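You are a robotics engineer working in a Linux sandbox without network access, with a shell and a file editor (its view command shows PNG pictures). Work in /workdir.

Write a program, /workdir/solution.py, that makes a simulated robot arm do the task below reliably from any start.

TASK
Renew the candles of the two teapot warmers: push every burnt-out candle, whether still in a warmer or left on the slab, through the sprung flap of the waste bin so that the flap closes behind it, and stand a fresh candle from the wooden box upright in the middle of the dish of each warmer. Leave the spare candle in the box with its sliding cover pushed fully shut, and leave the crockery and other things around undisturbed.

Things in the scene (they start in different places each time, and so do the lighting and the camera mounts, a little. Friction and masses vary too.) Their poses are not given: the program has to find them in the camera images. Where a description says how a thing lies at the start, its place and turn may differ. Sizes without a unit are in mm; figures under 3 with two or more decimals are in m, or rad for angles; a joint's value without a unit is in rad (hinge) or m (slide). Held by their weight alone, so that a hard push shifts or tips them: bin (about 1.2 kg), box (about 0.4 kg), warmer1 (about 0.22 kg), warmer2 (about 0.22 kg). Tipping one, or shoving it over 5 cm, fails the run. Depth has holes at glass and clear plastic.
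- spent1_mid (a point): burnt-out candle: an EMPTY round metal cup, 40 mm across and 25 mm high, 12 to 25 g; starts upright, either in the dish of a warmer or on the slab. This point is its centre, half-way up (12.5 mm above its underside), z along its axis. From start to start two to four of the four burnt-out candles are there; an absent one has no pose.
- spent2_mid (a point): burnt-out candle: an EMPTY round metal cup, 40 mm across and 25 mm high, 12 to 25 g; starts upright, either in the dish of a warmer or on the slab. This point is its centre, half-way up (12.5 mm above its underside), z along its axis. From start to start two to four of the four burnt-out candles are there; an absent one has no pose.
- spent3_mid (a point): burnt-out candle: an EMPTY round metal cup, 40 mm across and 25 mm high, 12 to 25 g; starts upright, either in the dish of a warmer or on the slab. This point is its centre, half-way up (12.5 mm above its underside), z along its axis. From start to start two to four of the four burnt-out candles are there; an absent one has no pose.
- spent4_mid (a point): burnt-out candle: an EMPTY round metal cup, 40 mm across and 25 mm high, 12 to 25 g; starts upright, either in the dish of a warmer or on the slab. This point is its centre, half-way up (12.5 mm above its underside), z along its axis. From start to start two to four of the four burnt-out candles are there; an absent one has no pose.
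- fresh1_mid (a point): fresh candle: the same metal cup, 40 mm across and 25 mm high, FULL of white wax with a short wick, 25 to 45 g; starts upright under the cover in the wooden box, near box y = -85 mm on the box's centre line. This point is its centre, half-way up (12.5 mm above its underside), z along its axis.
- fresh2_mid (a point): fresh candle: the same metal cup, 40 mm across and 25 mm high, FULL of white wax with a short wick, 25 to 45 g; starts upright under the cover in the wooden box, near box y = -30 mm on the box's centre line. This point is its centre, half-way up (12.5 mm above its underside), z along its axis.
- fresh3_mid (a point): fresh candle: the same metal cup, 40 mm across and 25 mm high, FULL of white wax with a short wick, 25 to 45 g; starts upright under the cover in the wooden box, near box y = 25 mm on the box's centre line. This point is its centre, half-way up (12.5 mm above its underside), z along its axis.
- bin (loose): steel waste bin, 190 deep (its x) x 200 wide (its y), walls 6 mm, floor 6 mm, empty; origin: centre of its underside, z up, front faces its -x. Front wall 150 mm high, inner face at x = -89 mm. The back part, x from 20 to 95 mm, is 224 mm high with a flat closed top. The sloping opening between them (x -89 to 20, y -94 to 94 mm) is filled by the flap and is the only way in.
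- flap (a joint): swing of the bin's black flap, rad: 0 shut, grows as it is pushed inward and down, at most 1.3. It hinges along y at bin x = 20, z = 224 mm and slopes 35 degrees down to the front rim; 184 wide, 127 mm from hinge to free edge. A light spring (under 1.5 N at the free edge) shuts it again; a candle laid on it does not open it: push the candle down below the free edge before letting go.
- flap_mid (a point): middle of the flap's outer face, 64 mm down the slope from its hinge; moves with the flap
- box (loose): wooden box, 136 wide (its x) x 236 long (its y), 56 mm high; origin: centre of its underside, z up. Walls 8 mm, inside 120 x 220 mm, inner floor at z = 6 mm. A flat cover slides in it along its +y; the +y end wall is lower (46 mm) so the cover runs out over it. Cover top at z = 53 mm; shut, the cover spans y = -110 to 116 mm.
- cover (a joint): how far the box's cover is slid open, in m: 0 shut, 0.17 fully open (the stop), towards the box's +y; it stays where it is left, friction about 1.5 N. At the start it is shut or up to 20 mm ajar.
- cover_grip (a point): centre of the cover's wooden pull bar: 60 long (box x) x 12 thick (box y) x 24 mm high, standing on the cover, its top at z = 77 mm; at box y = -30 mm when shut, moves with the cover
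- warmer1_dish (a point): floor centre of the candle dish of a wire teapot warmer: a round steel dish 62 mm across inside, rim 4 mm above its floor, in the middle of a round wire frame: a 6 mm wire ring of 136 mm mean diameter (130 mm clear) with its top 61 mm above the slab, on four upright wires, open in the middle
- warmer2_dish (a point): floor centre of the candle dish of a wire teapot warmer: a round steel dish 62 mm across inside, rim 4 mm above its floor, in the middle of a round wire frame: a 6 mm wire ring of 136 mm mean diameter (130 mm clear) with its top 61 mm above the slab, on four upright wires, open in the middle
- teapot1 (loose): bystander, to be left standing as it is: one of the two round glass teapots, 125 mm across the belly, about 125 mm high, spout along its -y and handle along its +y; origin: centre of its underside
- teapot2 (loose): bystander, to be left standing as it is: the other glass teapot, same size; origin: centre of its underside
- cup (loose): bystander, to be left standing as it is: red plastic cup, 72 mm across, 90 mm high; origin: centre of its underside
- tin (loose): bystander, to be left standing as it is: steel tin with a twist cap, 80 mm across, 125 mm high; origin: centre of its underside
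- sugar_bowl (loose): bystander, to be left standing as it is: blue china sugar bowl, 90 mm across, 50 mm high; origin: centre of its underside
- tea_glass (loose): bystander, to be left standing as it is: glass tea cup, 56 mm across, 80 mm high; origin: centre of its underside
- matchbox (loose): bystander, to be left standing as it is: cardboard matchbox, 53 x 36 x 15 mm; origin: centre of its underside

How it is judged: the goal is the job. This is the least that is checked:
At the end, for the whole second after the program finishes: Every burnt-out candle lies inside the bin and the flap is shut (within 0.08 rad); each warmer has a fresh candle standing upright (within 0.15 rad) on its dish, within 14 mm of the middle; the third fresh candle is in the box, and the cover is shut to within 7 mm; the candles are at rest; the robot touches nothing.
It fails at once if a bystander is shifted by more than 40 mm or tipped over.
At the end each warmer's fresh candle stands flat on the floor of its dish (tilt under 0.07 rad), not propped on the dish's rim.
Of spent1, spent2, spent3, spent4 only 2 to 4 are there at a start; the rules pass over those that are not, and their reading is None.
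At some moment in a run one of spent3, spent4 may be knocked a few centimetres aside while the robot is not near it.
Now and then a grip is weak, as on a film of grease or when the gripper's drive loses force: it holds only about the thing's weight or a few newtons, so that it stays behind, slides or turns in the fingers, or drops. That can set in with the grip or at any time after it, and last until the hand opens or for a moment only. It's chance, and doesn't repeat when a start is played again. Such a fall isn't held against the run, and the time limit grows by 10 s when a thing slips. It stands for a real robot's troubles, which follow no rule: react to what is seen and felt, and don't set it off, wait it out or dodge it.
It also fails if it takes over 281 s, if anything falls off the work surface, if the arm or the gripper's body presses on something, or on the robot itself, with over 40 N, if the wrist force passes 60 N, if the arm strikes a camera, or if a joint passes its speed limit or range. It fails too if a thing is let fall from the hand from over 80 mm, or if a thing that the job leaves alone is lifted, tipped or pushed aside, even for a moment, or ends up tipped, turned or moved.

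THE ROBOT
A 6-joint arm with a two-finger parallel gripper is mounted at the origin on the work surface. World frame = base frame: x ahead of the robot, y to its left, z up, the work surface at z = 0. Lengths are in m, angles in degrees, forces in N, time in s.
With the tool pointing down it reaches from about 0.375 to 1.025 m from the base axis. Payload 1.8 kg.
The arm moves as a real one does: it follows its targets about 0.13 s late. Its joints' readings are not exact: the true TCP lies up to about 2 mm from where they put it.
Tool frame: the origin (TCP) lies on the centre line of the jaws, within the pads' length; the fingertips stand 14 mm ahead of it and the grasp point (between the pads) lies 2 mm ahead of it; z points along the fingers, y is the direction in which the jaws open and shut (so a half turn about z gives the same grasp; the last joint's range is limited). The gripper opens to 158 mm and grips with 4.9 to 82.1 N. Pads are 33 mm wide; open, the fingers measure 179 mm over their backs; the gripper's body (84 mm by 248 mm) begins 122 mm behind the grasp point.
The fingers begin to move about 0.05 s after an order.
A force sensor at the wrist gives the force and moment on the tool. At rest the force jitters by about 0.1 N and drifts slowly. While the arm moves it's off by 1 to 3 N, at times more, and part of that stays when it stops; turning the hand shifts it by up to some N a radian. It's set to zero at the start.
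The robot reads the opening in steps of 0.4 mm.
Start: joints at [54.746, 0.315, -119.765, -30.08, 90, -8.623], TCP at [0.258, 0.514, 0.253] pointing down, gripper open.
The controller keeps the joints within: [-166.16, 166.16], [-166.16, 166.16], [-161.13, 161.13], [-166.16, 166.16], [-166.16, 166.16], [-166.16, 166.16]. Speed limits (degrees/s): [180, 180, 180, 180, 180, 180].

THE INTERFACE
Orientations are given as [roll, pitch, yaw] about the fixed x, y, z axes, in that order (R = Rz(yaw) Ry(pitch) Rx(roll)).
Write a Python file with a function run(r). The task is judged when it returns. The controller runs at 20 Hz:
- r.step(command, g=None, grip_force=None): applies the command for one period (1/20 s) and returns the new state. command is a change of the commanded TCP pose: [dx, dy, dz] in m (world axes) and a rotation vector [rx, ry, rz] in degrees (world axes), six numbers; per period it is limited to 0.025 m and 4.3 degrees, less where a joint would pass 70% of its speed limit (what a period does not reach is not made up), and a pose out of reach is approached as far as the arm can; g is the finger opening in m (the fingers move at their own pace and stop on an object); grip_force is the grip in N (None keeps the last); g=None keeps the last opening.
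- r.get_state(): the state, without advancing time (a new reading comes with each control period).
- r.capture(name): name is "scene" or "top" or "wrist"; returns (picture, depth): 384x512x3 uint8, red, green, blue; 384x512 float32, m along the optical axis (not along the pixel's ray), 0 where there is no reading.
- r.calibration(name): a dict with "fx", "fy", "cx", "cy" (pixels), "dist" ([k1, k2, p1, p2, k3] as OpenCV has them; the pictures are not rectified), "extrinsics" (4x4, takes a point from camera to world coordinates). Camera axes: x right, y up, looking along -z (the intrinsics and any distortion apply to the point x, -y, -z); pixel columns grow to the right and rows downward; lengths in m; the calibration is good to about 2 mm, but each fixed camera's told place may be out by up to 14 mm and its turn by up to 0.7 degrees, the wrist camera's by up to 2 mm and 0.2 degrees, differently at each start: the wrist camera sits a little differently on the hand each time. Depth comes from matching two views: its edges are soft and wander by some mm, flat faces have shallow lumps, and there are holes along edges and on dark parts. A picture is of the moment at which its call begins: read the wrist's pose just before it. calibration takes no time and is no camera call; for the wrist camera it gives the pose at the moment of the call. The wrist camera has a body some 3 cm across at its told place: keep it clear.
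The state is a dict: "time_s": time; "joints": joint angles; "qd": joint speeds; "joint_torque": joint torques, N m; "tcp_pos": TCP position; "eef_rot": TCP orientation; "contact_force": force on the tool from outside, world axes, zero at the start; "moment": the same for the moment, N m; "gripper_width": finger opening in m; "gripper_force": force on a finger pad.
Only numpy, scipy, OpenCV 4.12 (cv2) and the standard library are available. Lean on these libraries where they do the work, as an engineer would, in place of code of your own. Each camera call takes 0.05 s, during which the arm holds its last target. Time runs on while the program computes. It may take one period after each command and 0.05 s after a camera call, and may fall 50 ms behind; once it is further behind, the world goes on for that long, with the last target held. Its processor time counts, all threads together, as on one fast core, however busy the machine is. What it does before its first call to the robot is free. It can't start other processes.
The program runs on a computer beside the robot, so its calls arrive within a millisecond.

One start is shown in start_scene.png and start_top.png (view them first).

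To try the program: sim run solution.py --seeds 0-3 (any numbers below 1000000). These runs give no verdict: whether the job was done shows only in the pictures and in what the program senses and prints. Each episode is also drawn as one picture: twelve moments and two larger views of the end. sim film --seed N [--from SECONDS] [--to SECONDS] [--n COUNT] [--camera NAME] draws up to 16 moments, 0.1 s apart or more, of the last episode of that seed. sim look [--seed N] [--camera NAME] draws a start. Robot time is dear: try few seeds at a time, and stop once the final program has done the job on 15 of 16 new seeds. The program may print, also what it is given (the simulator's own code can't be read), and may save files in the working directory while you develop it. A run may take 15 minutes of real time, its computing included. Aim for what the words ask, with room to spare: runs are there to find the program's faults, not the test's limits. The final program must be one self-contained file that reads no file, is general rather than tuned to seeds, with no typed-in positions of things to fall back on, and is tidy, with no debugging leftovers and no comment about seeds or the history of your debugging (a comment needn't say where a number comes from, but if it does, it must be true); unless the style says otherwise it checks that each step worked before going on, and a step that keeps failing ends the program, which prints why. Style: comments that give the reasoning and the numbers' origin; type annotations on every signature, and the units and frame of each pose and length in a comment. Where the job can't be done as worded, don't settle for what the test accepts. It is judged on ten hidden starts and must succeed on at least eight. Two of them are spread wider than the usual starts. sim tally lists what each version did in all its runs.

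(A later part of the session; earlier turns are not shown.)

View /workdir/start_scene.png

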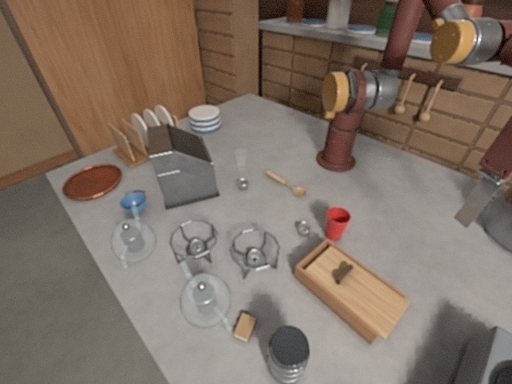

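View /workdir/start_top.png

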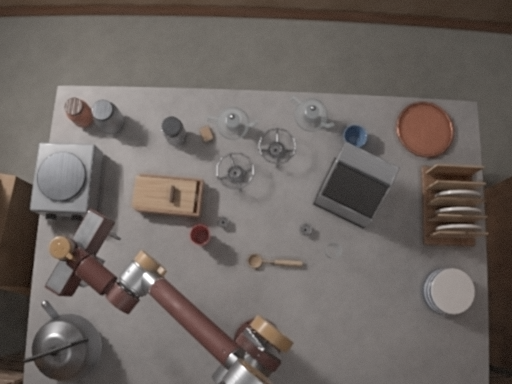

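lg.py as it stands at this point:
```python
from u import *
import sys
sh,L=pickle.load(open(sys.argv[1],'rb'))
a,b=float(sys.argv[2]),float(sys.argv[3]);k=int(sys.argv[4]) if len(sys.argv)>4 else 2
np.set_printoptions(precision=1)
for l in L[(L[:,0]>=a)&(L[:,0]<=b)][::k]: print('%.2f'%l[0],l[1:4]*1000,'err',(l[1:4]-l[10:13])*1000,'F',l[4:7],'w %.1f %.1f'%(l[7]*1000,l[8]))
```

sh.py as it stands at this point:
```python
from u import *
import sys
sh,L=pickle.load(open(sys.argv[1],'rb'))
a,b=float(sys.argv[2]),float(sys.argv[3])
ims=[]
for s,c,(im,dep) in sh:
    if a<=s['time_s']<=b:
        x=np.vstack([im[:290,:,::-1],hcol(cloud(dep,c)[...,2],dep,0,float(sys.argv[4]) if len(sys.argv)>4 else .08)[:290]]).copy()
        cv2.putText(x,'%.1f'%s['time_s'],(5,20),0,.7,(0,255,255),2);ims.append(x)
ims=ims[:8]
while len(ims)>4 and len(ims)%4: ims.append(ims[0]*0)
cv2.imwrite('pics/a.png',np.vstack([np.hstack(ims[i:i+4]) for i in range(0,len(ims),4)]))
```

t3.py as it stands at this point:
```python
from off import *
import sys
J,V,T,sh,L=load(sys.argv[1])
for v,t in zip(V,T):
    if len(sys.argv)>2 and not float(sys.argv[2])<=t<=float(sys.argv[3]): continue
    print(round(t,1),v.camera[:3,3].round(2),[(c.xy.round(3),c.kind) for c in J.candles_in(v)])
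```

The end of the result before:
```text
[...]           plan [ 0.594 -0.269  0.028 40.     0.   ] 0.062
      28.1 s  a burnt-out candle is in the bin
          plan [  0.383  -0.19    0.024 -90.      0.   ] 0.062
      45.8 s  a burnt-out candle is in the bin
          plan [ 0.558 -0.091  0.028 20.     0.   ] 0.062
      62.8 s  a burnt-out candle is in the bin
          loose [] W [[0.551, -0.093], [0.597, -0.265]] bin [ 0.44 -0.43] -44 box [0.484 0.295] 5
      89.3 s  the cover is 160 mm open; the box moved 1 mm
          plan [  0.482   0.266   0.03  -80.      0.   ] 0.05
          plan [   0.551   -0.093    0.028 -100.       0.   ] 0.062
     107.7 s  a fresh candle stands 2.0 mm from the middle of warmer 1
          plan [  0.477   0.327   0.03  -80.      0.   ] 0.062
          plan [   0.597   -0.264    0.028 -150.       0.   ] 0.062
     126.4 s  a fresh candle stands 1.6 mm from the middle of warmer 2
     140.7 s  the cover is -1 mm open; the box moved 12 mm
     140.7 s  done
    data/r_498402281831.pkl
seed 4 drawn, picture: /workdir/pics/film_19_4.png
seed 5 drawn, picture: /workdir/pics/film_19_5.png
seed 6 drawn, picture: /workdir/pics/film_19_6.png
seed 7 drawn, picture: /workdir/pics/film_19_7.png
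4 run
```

```bash
cd /workdir; python3 lg.py data/r_434237709918.pkl 22.5 26 1; echo;  python3 lg.py data/r_486338297954.pkl 111 117.5 3; python3 lg.py data/r_445637363755.pkl 17.5 20.2 2; python3 sh.py data/r_445637363755.pkl 13 26; cp pics/a.png pics/b.png; python3 sh.py data/r_498402281831.pkl 64 76 .05;  python3 t3.py data/r_498402281831.pkl 0 80
```

View /workdir/pics/a.png

View /workdir/pics/b.png

```text
22.50 [ 373.3 -399.8  218.2] err [-0.8  0.   3.2] F [-0.  -0.8 -0.9] w 39.6 20.0
22.55 [ 373.5 -400.3  215.9] err [-1.1  0.   3.7] F [-0.4 -0.2 -0.6] w 39.6 20.0
22.60 [ 373.9 -400.9  213.1] err [-1.5  0.   4.1] F [ 0.2 -0.6 -0.9] w 39.6 20.0
22.65 [ 374.3 -401.6  209.9] err [-1.8 -0.1  4.7] F [-0.6 -0.  -1.1] w 39.6 20.0
22.70 [ 374.8 -402.4  206.3] err [-2.1 -0.2  5.1] F [-0.7  0.  -1.3] w 39.6 20.0
22.75 [ 375.3 -403.3  202.4] err [-2.5 -0.4  5.5] F [-0.2 -0.1 -1.1] w 39.6 20.0
22.80 [ 375.9 -404.3  198.1] err [-2.8 -0.6  5.8] F [ 0.  -0.5 -1.1] w 39.6 20.0
22.85 [ 376.6 -405.4  193.7] err [-3.2 -0.8  6.2] F [-0.1 -0.5 -1. ] w 39.6 20.0
22.90 [ 377.6 -406.4  189. ] err [-3.3 -0.9  6.7] F [-0.   0.2 -0.4] w 39.6 20.0
22.95 [ 378.6 -407.2  184.1] err [-3.3 -0.9  7. ] F [-0.3 -0.2 -1.3] w 39.6 20.0
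23.00 [ 379.7 -408.2  178.9] err [-3.3 -0.9  7.2] F [ 0.1  0.3 -0. ] w 39.6 20.0
23.05 [ 380.8 -409.1  173.5] err [-3.4 -0.9  7.3] F [-1.  -0.7 -0.3] w 39.6 20.0
23.10 [ 382. -410.  168.] err [-3.3 -0.9  7.5] F [-0.8 -0.7 -0.5] w 39.6 20.0
23.15 [ 383.2 -410.9  162.4] err [-3.3 -0.9  7.5] F [-1.2 -1.  -1.2] w 39.6 20.0
23.20 [ 384.3 -412.   156.7] err [-3.4 -0.9  7.5] F [-0.6 -1.2 -0.7] w 39.6 20.0
23.25 [ 385.5 -412.9  151. ] err [-3.4 -0.9  7.4] F [-0.2 -0.7 -1.1] w 39.6 20.0
23.30 [ 386.6 -413.9  145.3] err [-3.4 -1.   7.4] F [-0.7  0.1 -1.1] w 39.6 20.0
23.35 [ 387.7 -414.8  139.5] err [-3.5 -0.9  7.1] F [-0.9 -0.5 -0.5] w 39.6 20.0
23.40 [ 388.7 -415.5  133.7] err [-3.6 -0.7  6.7] F [-0.9 -0.7 -0.6] w 39.6 20.0
23.45 [ 389.5 -416.   127.7] err [-3.9 -0.3  6. ] F [-0.8 -0.6 -1. ] w 39.6 20.0
23.50 [ 390.2 -416.4  121.9] err [-4.3  0.2  5.2] F [-0.5 -0.2 -1.3] w 39.6 20.0
23.55 [ 390.8 -416.5  116. ] err [-4.7  0.9  4.2] F [-0.5 -0.8 -0.2] w 39.6 20.0
23.60 [ 391.4 -416.6  110.4] err [-5.1  1.6  3.2] F [-0.  -0.8 -0.5] w 39.6 20.0
23.65 [ 391.9 -416.8  105.1] err [-5.4  2.1  2.3] F [-0.2 -0.3 -1. ] w 39.6 20.0
23.70 [ 392.9 -417.4  100.6] err [-5.3  2.2  1.8] F [-0.7 -0.6 -1. ] w 39.6 20.2
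23.75 [ 393.8 -418.3   96.7] err [-5.1  1.9  1.5] F [-0.7 -1.1 -1.3] w 39.6 20.2
23.80 [ 394.9 -419.2   93.2] err [-4.8  1.5  1.4] F [-0.6 -0.4 -0.9] w 39.6 20.2
23.85 [ 396.2 -420.1   90.4] err [-4.   1.1  1.4] F [-0.8 -0.5 -1. ] w 39.6 20.2
23.90 [ 397.5 -420.9   88. ] err [-3.3  0.8  1.4] F [-0.6 -0.8 -1.1] w 39.6 20.2
23.95 [ 398.5 -421.4   85.9] err [-2.6  0.6  1.3] F [-0.4 -0.6 -1.3] w 39.6 20.2
24.00 [ 399.4 -421.8   84.1] err [-2.   0.5  0.9] F [ 0.1 -0.4 -1.5] w 39.6 20.2
24.05 [ 400.1 -422.    82.7] err [-1.5  0.4  0.4] F [ 0.1 -0.7 -1.4] w 39.6 20.2
24.10 [ 400.6 -422.1   81.8] err [-1.1  0.3 -0.2] F [-0.  -0.8 -1.3] w 39.6 20.2
24.15 [ 400.9 -422.2   81.5] err [-0.8  0.2 -0.5] F [-0.4 -0.9 -1.1] w 39.6 20.2
24.20 [ 401.1 -422.4   81.5] err [-0.6  0.1 -0.5] F [-0.7 -0.9 -1.3] w 39.6 20.3
24.25 [ 401.1 -422.3   81.5] err [-0.6  0.1 -0.5] F [-0.9 -0.9 -1.5] w 39.6 20.4
24.30 [ 401.1 -422.3   81.5] err [-0.5  0.1 -0.5] F [-1.  -1.1 -1.5] w 39.6 20.4
24.35 [ 401.1 -422.4   81.5] err [-0.6  0.1 -0.5] F [-1.  -0.9 -1.6] w 39.6 20.4
24.40 [ 401.1 -422.3   81.5] err [-0.5  0.1 -0.5] F [-1.1 -1.  -1.7] w 39.6 20.5
24.45 [ 401.6 -422.1   81.6] err [-0.1  0.3 -0.4] F [-0.5 -0.2 -1.4] w 45.9 0.3
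24.50 [ 401.9 -422.1   81.8] err [ 0.2  0.3 -0.2] F [-0.1 -0.1 -1.1] w 56.1 0.3
24.55 [ 401.7 -422.2   81.8] err [ 0.1  0.2 -0.2] F [-0.5 -0.4 -1.2] w 60.0 0.3
24.60 [ 401.8 -422.2   81.8] err [ 0.1  0.2 -0.2] F [-0.5 -0.3 -1.2] w 61.2 0.3
24.65 [ 401.9 -422.1   81.8] err [ 0.2  0.3 -0.2] F [-0.2 -0.1 -1.2] w 61.5 0.3
24.70 [ 401.8 -422.2   81.8] err [ 0.2  0.2 -0.2] F [-0.5 -0.3 -1.2] w 61.9 0.3
24.75 [ 401.8 -422.2   81.8] err [ 0.1  0.2 -0.2] F [-0.4 -0.3 -1.2] w 61.9 0.3
24.80 [ 401.8 -422.2   81.8] err [ 0.2  0.2 -0.2] F [-0.6 -0.3 -1.1] w 61.9 0.3
24.85 [ 401.8 -422.2   81.8] err [ 0.2  0.3 -0.2] F [-0.4 -0.3 -1.3] w 61.9 0.3
24.90 [ 401.8 -422.2   81.8] err [ 0.2  0.3 -0.2] F [-0.4 -0.3 -1.2] w 61.9 0.3
24.95 [ 401.8 -422.2   81.8] err [ 0.2  0.2 -0.2] F [-0.4 -0.3 -1.2] w 61.9 0.3
25.00 [ 401.9 -422.2   81.8] err [ 0.2  0.2 -0.2] F [-0.3 -0.4 -1.2] w 61.9 0.3
25.05 [ 401.8 -422.2   81.8] err [ 0.4  0.  -1.3] F [-0.4 -0.2 -1.2] w 61.9 0.3
25.10 [ 401.8 -422.2   81.9] err [ 1.  -0.5 -4.4] F [ 0.3 -0.1 -2.5] w 61.9 0.4
25.15 [ 400.8 -421.4   82.9] err [ 1.  -0.6 -8.5] F [-1.2  1.1 -6.2] w 61.9 1.7
25.20 [ 398.8 -420.2   85.4] err [  0.4  -0.5 -12.6] F [-3.2  1.5 -9.5] w 61.9 2.7
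25.25 [ 397.9 -418.8   91.2] err [  1.3  -0.5 -14.8] F [ -3.   -2.4 -10.7] w 61.9 4.6
25.30 [ 397.8 -417.4   98.4] err [  3.   -0.6 -16.6] F [  3.9  -3.4 -13.2] w 61.9 18.9
25.35 [ 394.4 -414.5  105.2] err [  1.7   0.7 -19.8] F [ -3.2  -0.1 -14. ] w 61.9 14.2
25.40 [ 394.1 -413.8  113.1] err [-0.7  3.  -2. ] F [-6.3  3.  -9. ] w 61.9 18.6
25.45 [ 398.8 -415.4  115.8] err [2.1 3.  9.9] F [ 4.5 -0.8 -4.7] w 61.9 6.4

111.01 [514.5 299.4  71.8] err [0.9 0.2 0.8] F [-1.1 -0.2  1.4] w 11.8 20.0
111.16 [514.4 299.4  71.8] err [0.9 0.2 1. ] F [-0.1 -0.2 -0. ] w 11.8 20.0
111.31 [514.4 299.5  71.8] err [0.9 0.2 1.6] F [-2.  -0.8  4.4] w 11.8 20.0
111.46 [514.7 299.7  71.8] err [1.2 0.4 1.9] F [-3.6 -1.4  8.6] w 11.8 20.0
111.61 [514.9 299.7  71.8] err [1.4 1.5 2. ] F [-2.5 -1.1  7.9] w 11.8 20.0
111.76 [514.8 299.6  71.8] err [1.5 4.6 2.1] F [0.6 0.3 7. ] w 11.8 20.0
111.91 [514.5 298.6  71.7] err [1.6 8.5 2.2] F [-1.9  1.4 15.3] w 11.8 20.0
112.06 [514.2 293.7  71.7] err [ 1.9 10.1  1.9] F [-2.5  2.1 16.3] w 11.8 20.0
112.21 [513.7 286.1  71.7] err [ 2.  10.4  1.6] F [-0.4  1.6 13.2] w 11.8 20.0
112.36 [513.1 277.1  71.7] err [ 2.1 10.6  1.4] F [ 0.6  2.1 11.3] w 11.8 20.0
112.51 [512.4 267.3  71.7] err [ 2.2 10.8  1.3] F [0.3 2.1 9.8] w 11.8 20.0
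112.66 [511.7 256.7  71.7] err [ 2.3 11.   1.3] F [1.7 1.6 9.6] w 11.8 20.0
112.81 [511.  245.5  71.7] err [ 2.5 11.2  1.3] F [2.3 2.6 9.4] w 11.8 20.0
112.96 [510.2 233.9  71.7] err [ 2.6 11.2  1.3] F [2.2 1.2 8.8] w 11.8 20.0
113.11 [509.4 222.1  71.7] err [ 2.8 11.1  1.4] F [2.2 1.7 9.2] w 11.8 20.0
113.26 [508.7 210.2  71.7] err [ 3.  10.9  1.4] F [2.  1.9 8.3] w 11.8 20.0
113.41 [507.9 198.7  71.6] err [ 3.1 10.7  1.5] F [2.3 1.7 8.2] w 11.8 20.0
113.56 [507.2 187.5  71.6] err [ 3.2 10.4  1.6] F [1.5 1.5 9.7] w 11.8 20.0
113.71 [506.5 177.1  71.6] err [ 3.3 10.   1.6] F [1.7 2.  9.2] w 11.8 20.0
113.86 [505.9 167.3  71.6] err [3.4 9.3 1.6] F [2.8 0.9 9.1] w 11.8 20.0
114.01 [505.3 158.8  71.6] err [3.5 8.7 1.7] F [2.6 2.  8.2] w 11.8 20.0
114.16 [504.8 151.5  71.6] err [3.5 8.  1.7] F [2.6 1.5 9.3] w 11.8 20.0
114.31 [504.5 145.7  71.6] err [3.5 7.1 1.8] F [1.7 1.5 9.9] w 11.8 20.0
114.46 [504.2 141.7  71.6] err [3.5 6.2 1.8] F [1.9 1.6 9.6] w 11.8 20.0
114.61 [504.1 139.5  71.6] err [3.5 5.1 1.8] F [2.  1.  9.9] w 11.8 20.0
114.76 [504.  138.8  71.6] err [3.4 5.3 1.8] F [1.8 1.6 9.6] w 11.8 20.0
114.91 [504.  137.4  71.6] err [3.5 5.5 1.8] F [2.1 1.4 9.6] w 11.8 20.0
115.06 [503.8 136.   71.6] err [3.5 5.6 1.8] F [2.6 2.  8.9] w 11.8 20.0
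115.21 [503.6 135.6  71.5] err [3.3 6.6 1.8] F [1.3 3.7 9.7] w 11.8 20.0
115.36 [503.3 134.5  71.6] err [3.2 7.  1.8] F [ 0.6  4.2 11. ] w 11.8 20.0
115.51 [503.1 133.   71.6] err [3.  6.1 1.3] F [1.  3.3 8.8] w 11.8 20.0
115.66 [502.5 132.   71.6] err [2.4 5.1 0.6] F [1.5 1.7 4.2] w 11.8 20.0
115.81 [501.5 130.8  71.6] err [1.5 3.8 0.2] F [0.9 1.6 2.2] w 11.8 20.0
115.96 [500.5 128.7  71.6] err [ 0.4  1.7 -0.1] F [0.7 1.4 0.3] w 11.8 20.0
116.11 [498.6 126.1  70.5] err [-1.4 -0.9 -1.3] F [-0.4 -0.4 -2. ] w 28.2 0.0
116.26 [499.1 125.8  71.1] err [-0.9 -1.1 -0.7] F [-0.3  0.  -1.2] w 33.7 0.0
116.41 [499.3 125.7  71.4] err [-0.7 -1.2 -0.5] F [ 0.1 -0.  -1.1] w 34.1 0.0
116.56 [498.4 125.8  73.1] err [-1.7 -1.1 -4.6] F [ 0.6  0.4 -1.9] w 34.1 0.0
116.71 [497.1 126.   82.9] err [-2.9 -1.  -8.9] F [-0.5 -0.7 -1.5] w 34.1 0.0
116.86 [498.8 126.1 100.4] err [-1.3 -0.8 -8.9] F [-0.3  0.8 -1.4] w 34.1 0.0
117.01 [498.9 126.1 117.6] err [-1.1 -0.8 -7.5] F [-0.2  0.4 -0.9] w 34.1 0.0
117.16 [499.4 126.2 130.8] err [-0.6 -0.7 -3.5] F [ 0.3 -0.4 -0.6] w 34.1 0.0
117.31 [498.3 126.1 135.8] err [ 3.5 -1.4 -3.2] F [ 0.6 -0.2 -2.2] w 34.1 0.0
117.46 [487.9 125.4 149.4] err [14.5 -3.9 -6.3] F [ 1.3 -0.6 -1.5] w 34.1 0.0
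17.50 [ 571.1 -248.1   57.4] err [-0.3 -0.1  6.8] F [-0.1 -0.3 -0.7] w 61.9 0.0
17.60 [ 571.  -248.1   47.3] err [-0.4 -0.1  5.8] F [-0.3 -0.8 -1.3] w 61.9 0.0
17.70 [ 571.  -248.1   38.8] err [-0.4 -0.   4.5] F [-0.3 -0.7 -2.2] w 61.9 0.0
17.80 [ 570.9 -248.1   32.4] err [-0.5  0.   2.7] F [-0.1 -0.3 -1.8] w 61.9 0.0
17.90 [ 570.8 -248.1   28.7] err [-0.6  0.   0.7] F [ 0.1 -1.  -2. ] w 61.9 0.0
18.00 [ 571.  -248.1   27.9] err [-0.4 -0.1 -0.1] F [ 0.1 -0.5 -1.5] w 61.9 0.0
18.10 [ 571.4 -248.4   28.2] err [ 0.  -0.3  0.2] F [ 0.1 -0.7 -1. ] w 61.9 0.0
18.20 [ 571.2 -248.3   28. ] err [-0.2 -0.2  0. ] F [-0.2 -0.6 -1.2] w 61.9 0.0
18.30 [ 571.4 -248.4   28.2] err [-0.  -0.3  0.2] F [-0.2 -0.6 -1.3] w 43.5 0.0
18.40 [ 571.4 -248.4   28.2] err [ 0.  -0.3  0.2] F [-0.  -0.6 -0.9] w 39.6 20.0
18.50 [ 571.4 -248.3   28.2] err [-0.  -0.3  0.2] F [ 0.  -0.6 -0.9] w 39.6 20.0
18.60 [ 571.4 -248.4   28.2] err [-0.  -0.3 -1.5] F [ 0.2 -0.6 -1.1] w 40.0 1.3
18.70 [ 571.  -248.2   28.5] err [-0.4 -0.1 -5.9] F [ 0.5 -0.3 -2.4] w 40.0 1.0
18.80 [ 570.2 -247.6   33.3] err [-1.2  0.5 -8.2] F [ 0.5 -0.2 -1.9] w 40.0 1.0
18.90 [ 569.6 -247.4   41.6] err [-1.8  0.7 -9. ] F [-0.5 -0.5 -1.7] w 39.6 1.0
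19.00 [ 568.6 -246.6   51.1] err [ -2.8   1.5 -10. ] F [ 0.1  0.1 -2. ] w 12.2 0.0
19.10 [ 568.3 -246.5   62.1] err [ -3.1   1.6 -10.5] F [-0.2 -0.6 -2.3] w 1.6 0.0
19.20 [ 569.9 -247.4   75.2] err [-1.5  0.7 -9.2] F [ 0.7 -0.4 -1.3] w 0.4 0.0
19.30 [ 570.3 -247.7   87.5] err [-1.1  0.3 -8.7] F [ 0.5 -0.7 -1.2] w 0.4 0.0
19.40 [ 570.2 -247.6   99. ] err [-1.2  0.4 -8.3] F [-0.6 -0.5 -0.5] w 0.4 0.0
19.50 [ 570.6 -247.8  110. ] err [-0.8  0.2 -7.2] F [-0.2 -0.4 -1.8] w 0.4 0.0
19.60 [ 570.8 -248.   119.5] err [-0.6  0.1 -5.9] F [ 0.1 -0.1 -1.2] w 0.4 0.0
19.70 [ 571. -248.  127.] err [-0.4  0.  -4.3] F [-0.2  0.1 -1.3] w 0.4 0.0
19.80 [ 571.1 -248.1  132.2] err [-0.3 -0.1 -2.4] F [ 0.5 -0.1 -0.7] w 0.4 0.0
19.90 [ 571.  -248.1  134.4] err [-0.4 -0.1 -0.6] F [ 0.2 -0.5 -1. ] w 0.4 0.0
20.00 [ 570.6 -247.9  134.2] err [-0.8  0.2 -0.8] F [ 0.  -0.7 -1.2] w 0.4 0.0
20.10 [ 570.6 -247.9  134.2] err [-0.8  0.2 -0.8] F [-0.1 -0.7 -1.2] w 0.4 0.0
20.20 [ 570.5 -247.8  134.2] err [-0.9  0.3 -2.4] F [ 0.2 -0.7 -1.7] w 0.4 0.0
2.0 [0.43 0.29 0.55] [(array([ 0.38 , -0.185]), 'empty'), (array([0.401, 0.123]), 'empty')]
3.4 [0.6  0.34 0.54] []
4.8 [0.71 0.01 0.55] [(array([ 0.557, -0.09 ]), 'empty'), (array([ 0.593, -0.268]), 'empty')]
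6.3 [ 0.62 -0.31  0.54] [(array([ 0.56 , -0.091]), 'empty'), (array([ 0.594, -0.27 ]), 'empty')]
7.7 [ 0.44 -0.26  0.54] [(array([ 0.384, -0.188]), 'empty'), (array([ 0.559, -0.093]), 'empty'), (array([ 0.595, -0.27 ]), 'empty')]
9.2 [0.47 0.01 0.54] [(array([ 0.383, -0.189]), 'empty'), (array([0.403, 0.124]), 'empty'), (array([ 0.556, -0.093]), 'empty'), (array([ 0.591, -0.269]), 'empty')]
11.7 [ 0.43 -0.41  0.49] [(array([ 0.386, -0.19 ]), 'empty'), (array([ 0.594, -0.271]), 'empty')]
14.1 [ 0.59 -0.27  0.35] [(array([ 0.56 , -0.092]), 'empty'), (array([ 0.594, -0.269]), 'empty')]
29.7 [ 0.43 -0.42  0.49] []
32.2 [ 0.38 -0.19  0.35] [(array([ 0.383, -0.19 ]), 'empty'), (array([ 0.558, -0.093]), 'empty')]
47.3 [ 0.43 -0.42  0.49] [(array([ 0.562, -0.095]), 'empty')]
50.1 [ 0.56 -0.09  0.35] [(array([ 0.558, -0.091]), 'empty')]
64.4 [ 0.43 -0.42  0.49] []
67.5 [0.4  0.12 0.35] []
69.6 [0.42 0.28 0.54] []
71.2 [0.6  0.34 0.54] []
73.0 [0.71 0.01 0.55] []
74.5 [ 0.62 -0.31  0.54] []
75.9 [ 0.44 -0.26  0.54] []
77.7 [0.47 0.01 0.54] []
79.3 [0.49 0.27 0.4 ] []
```

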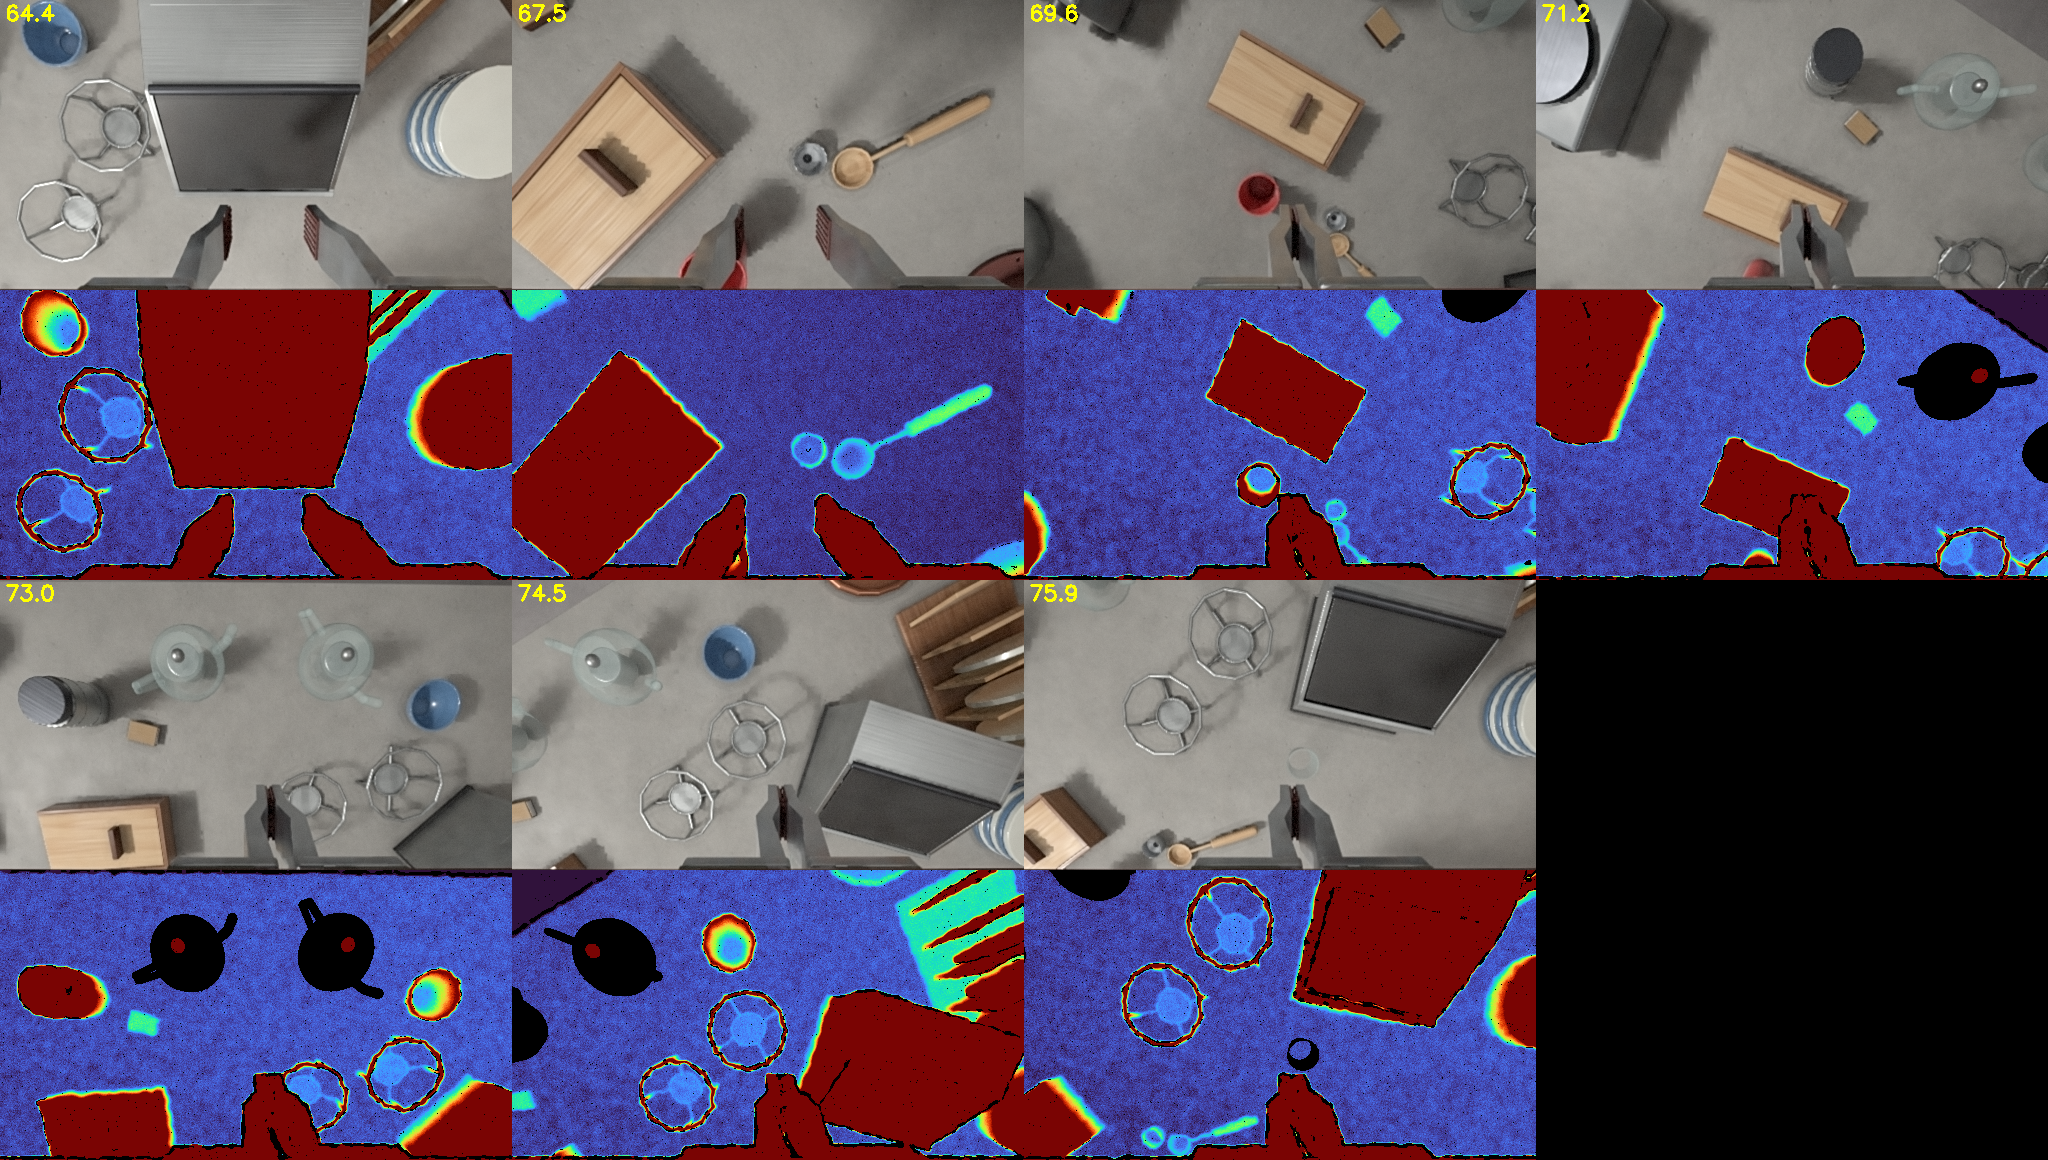

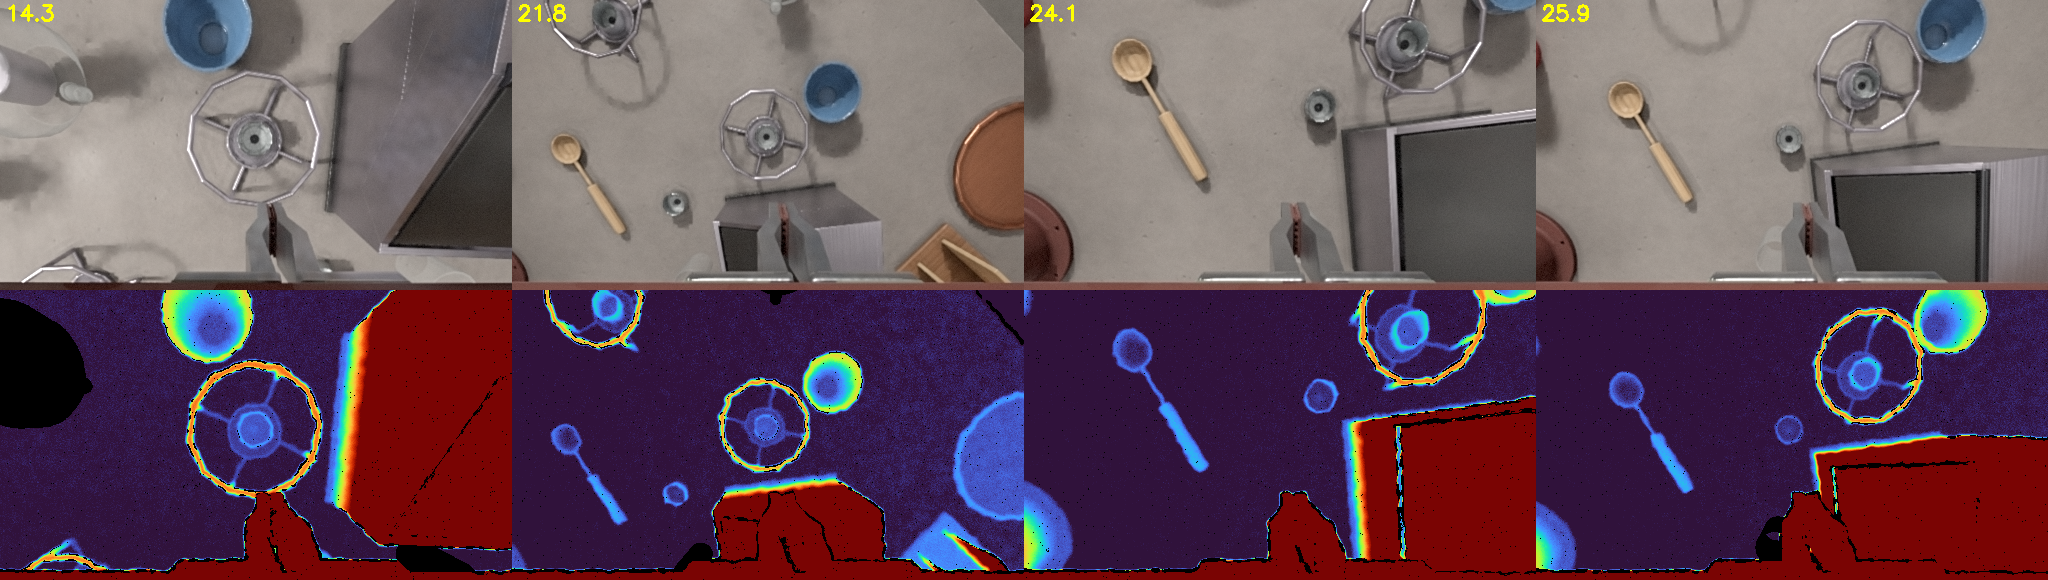

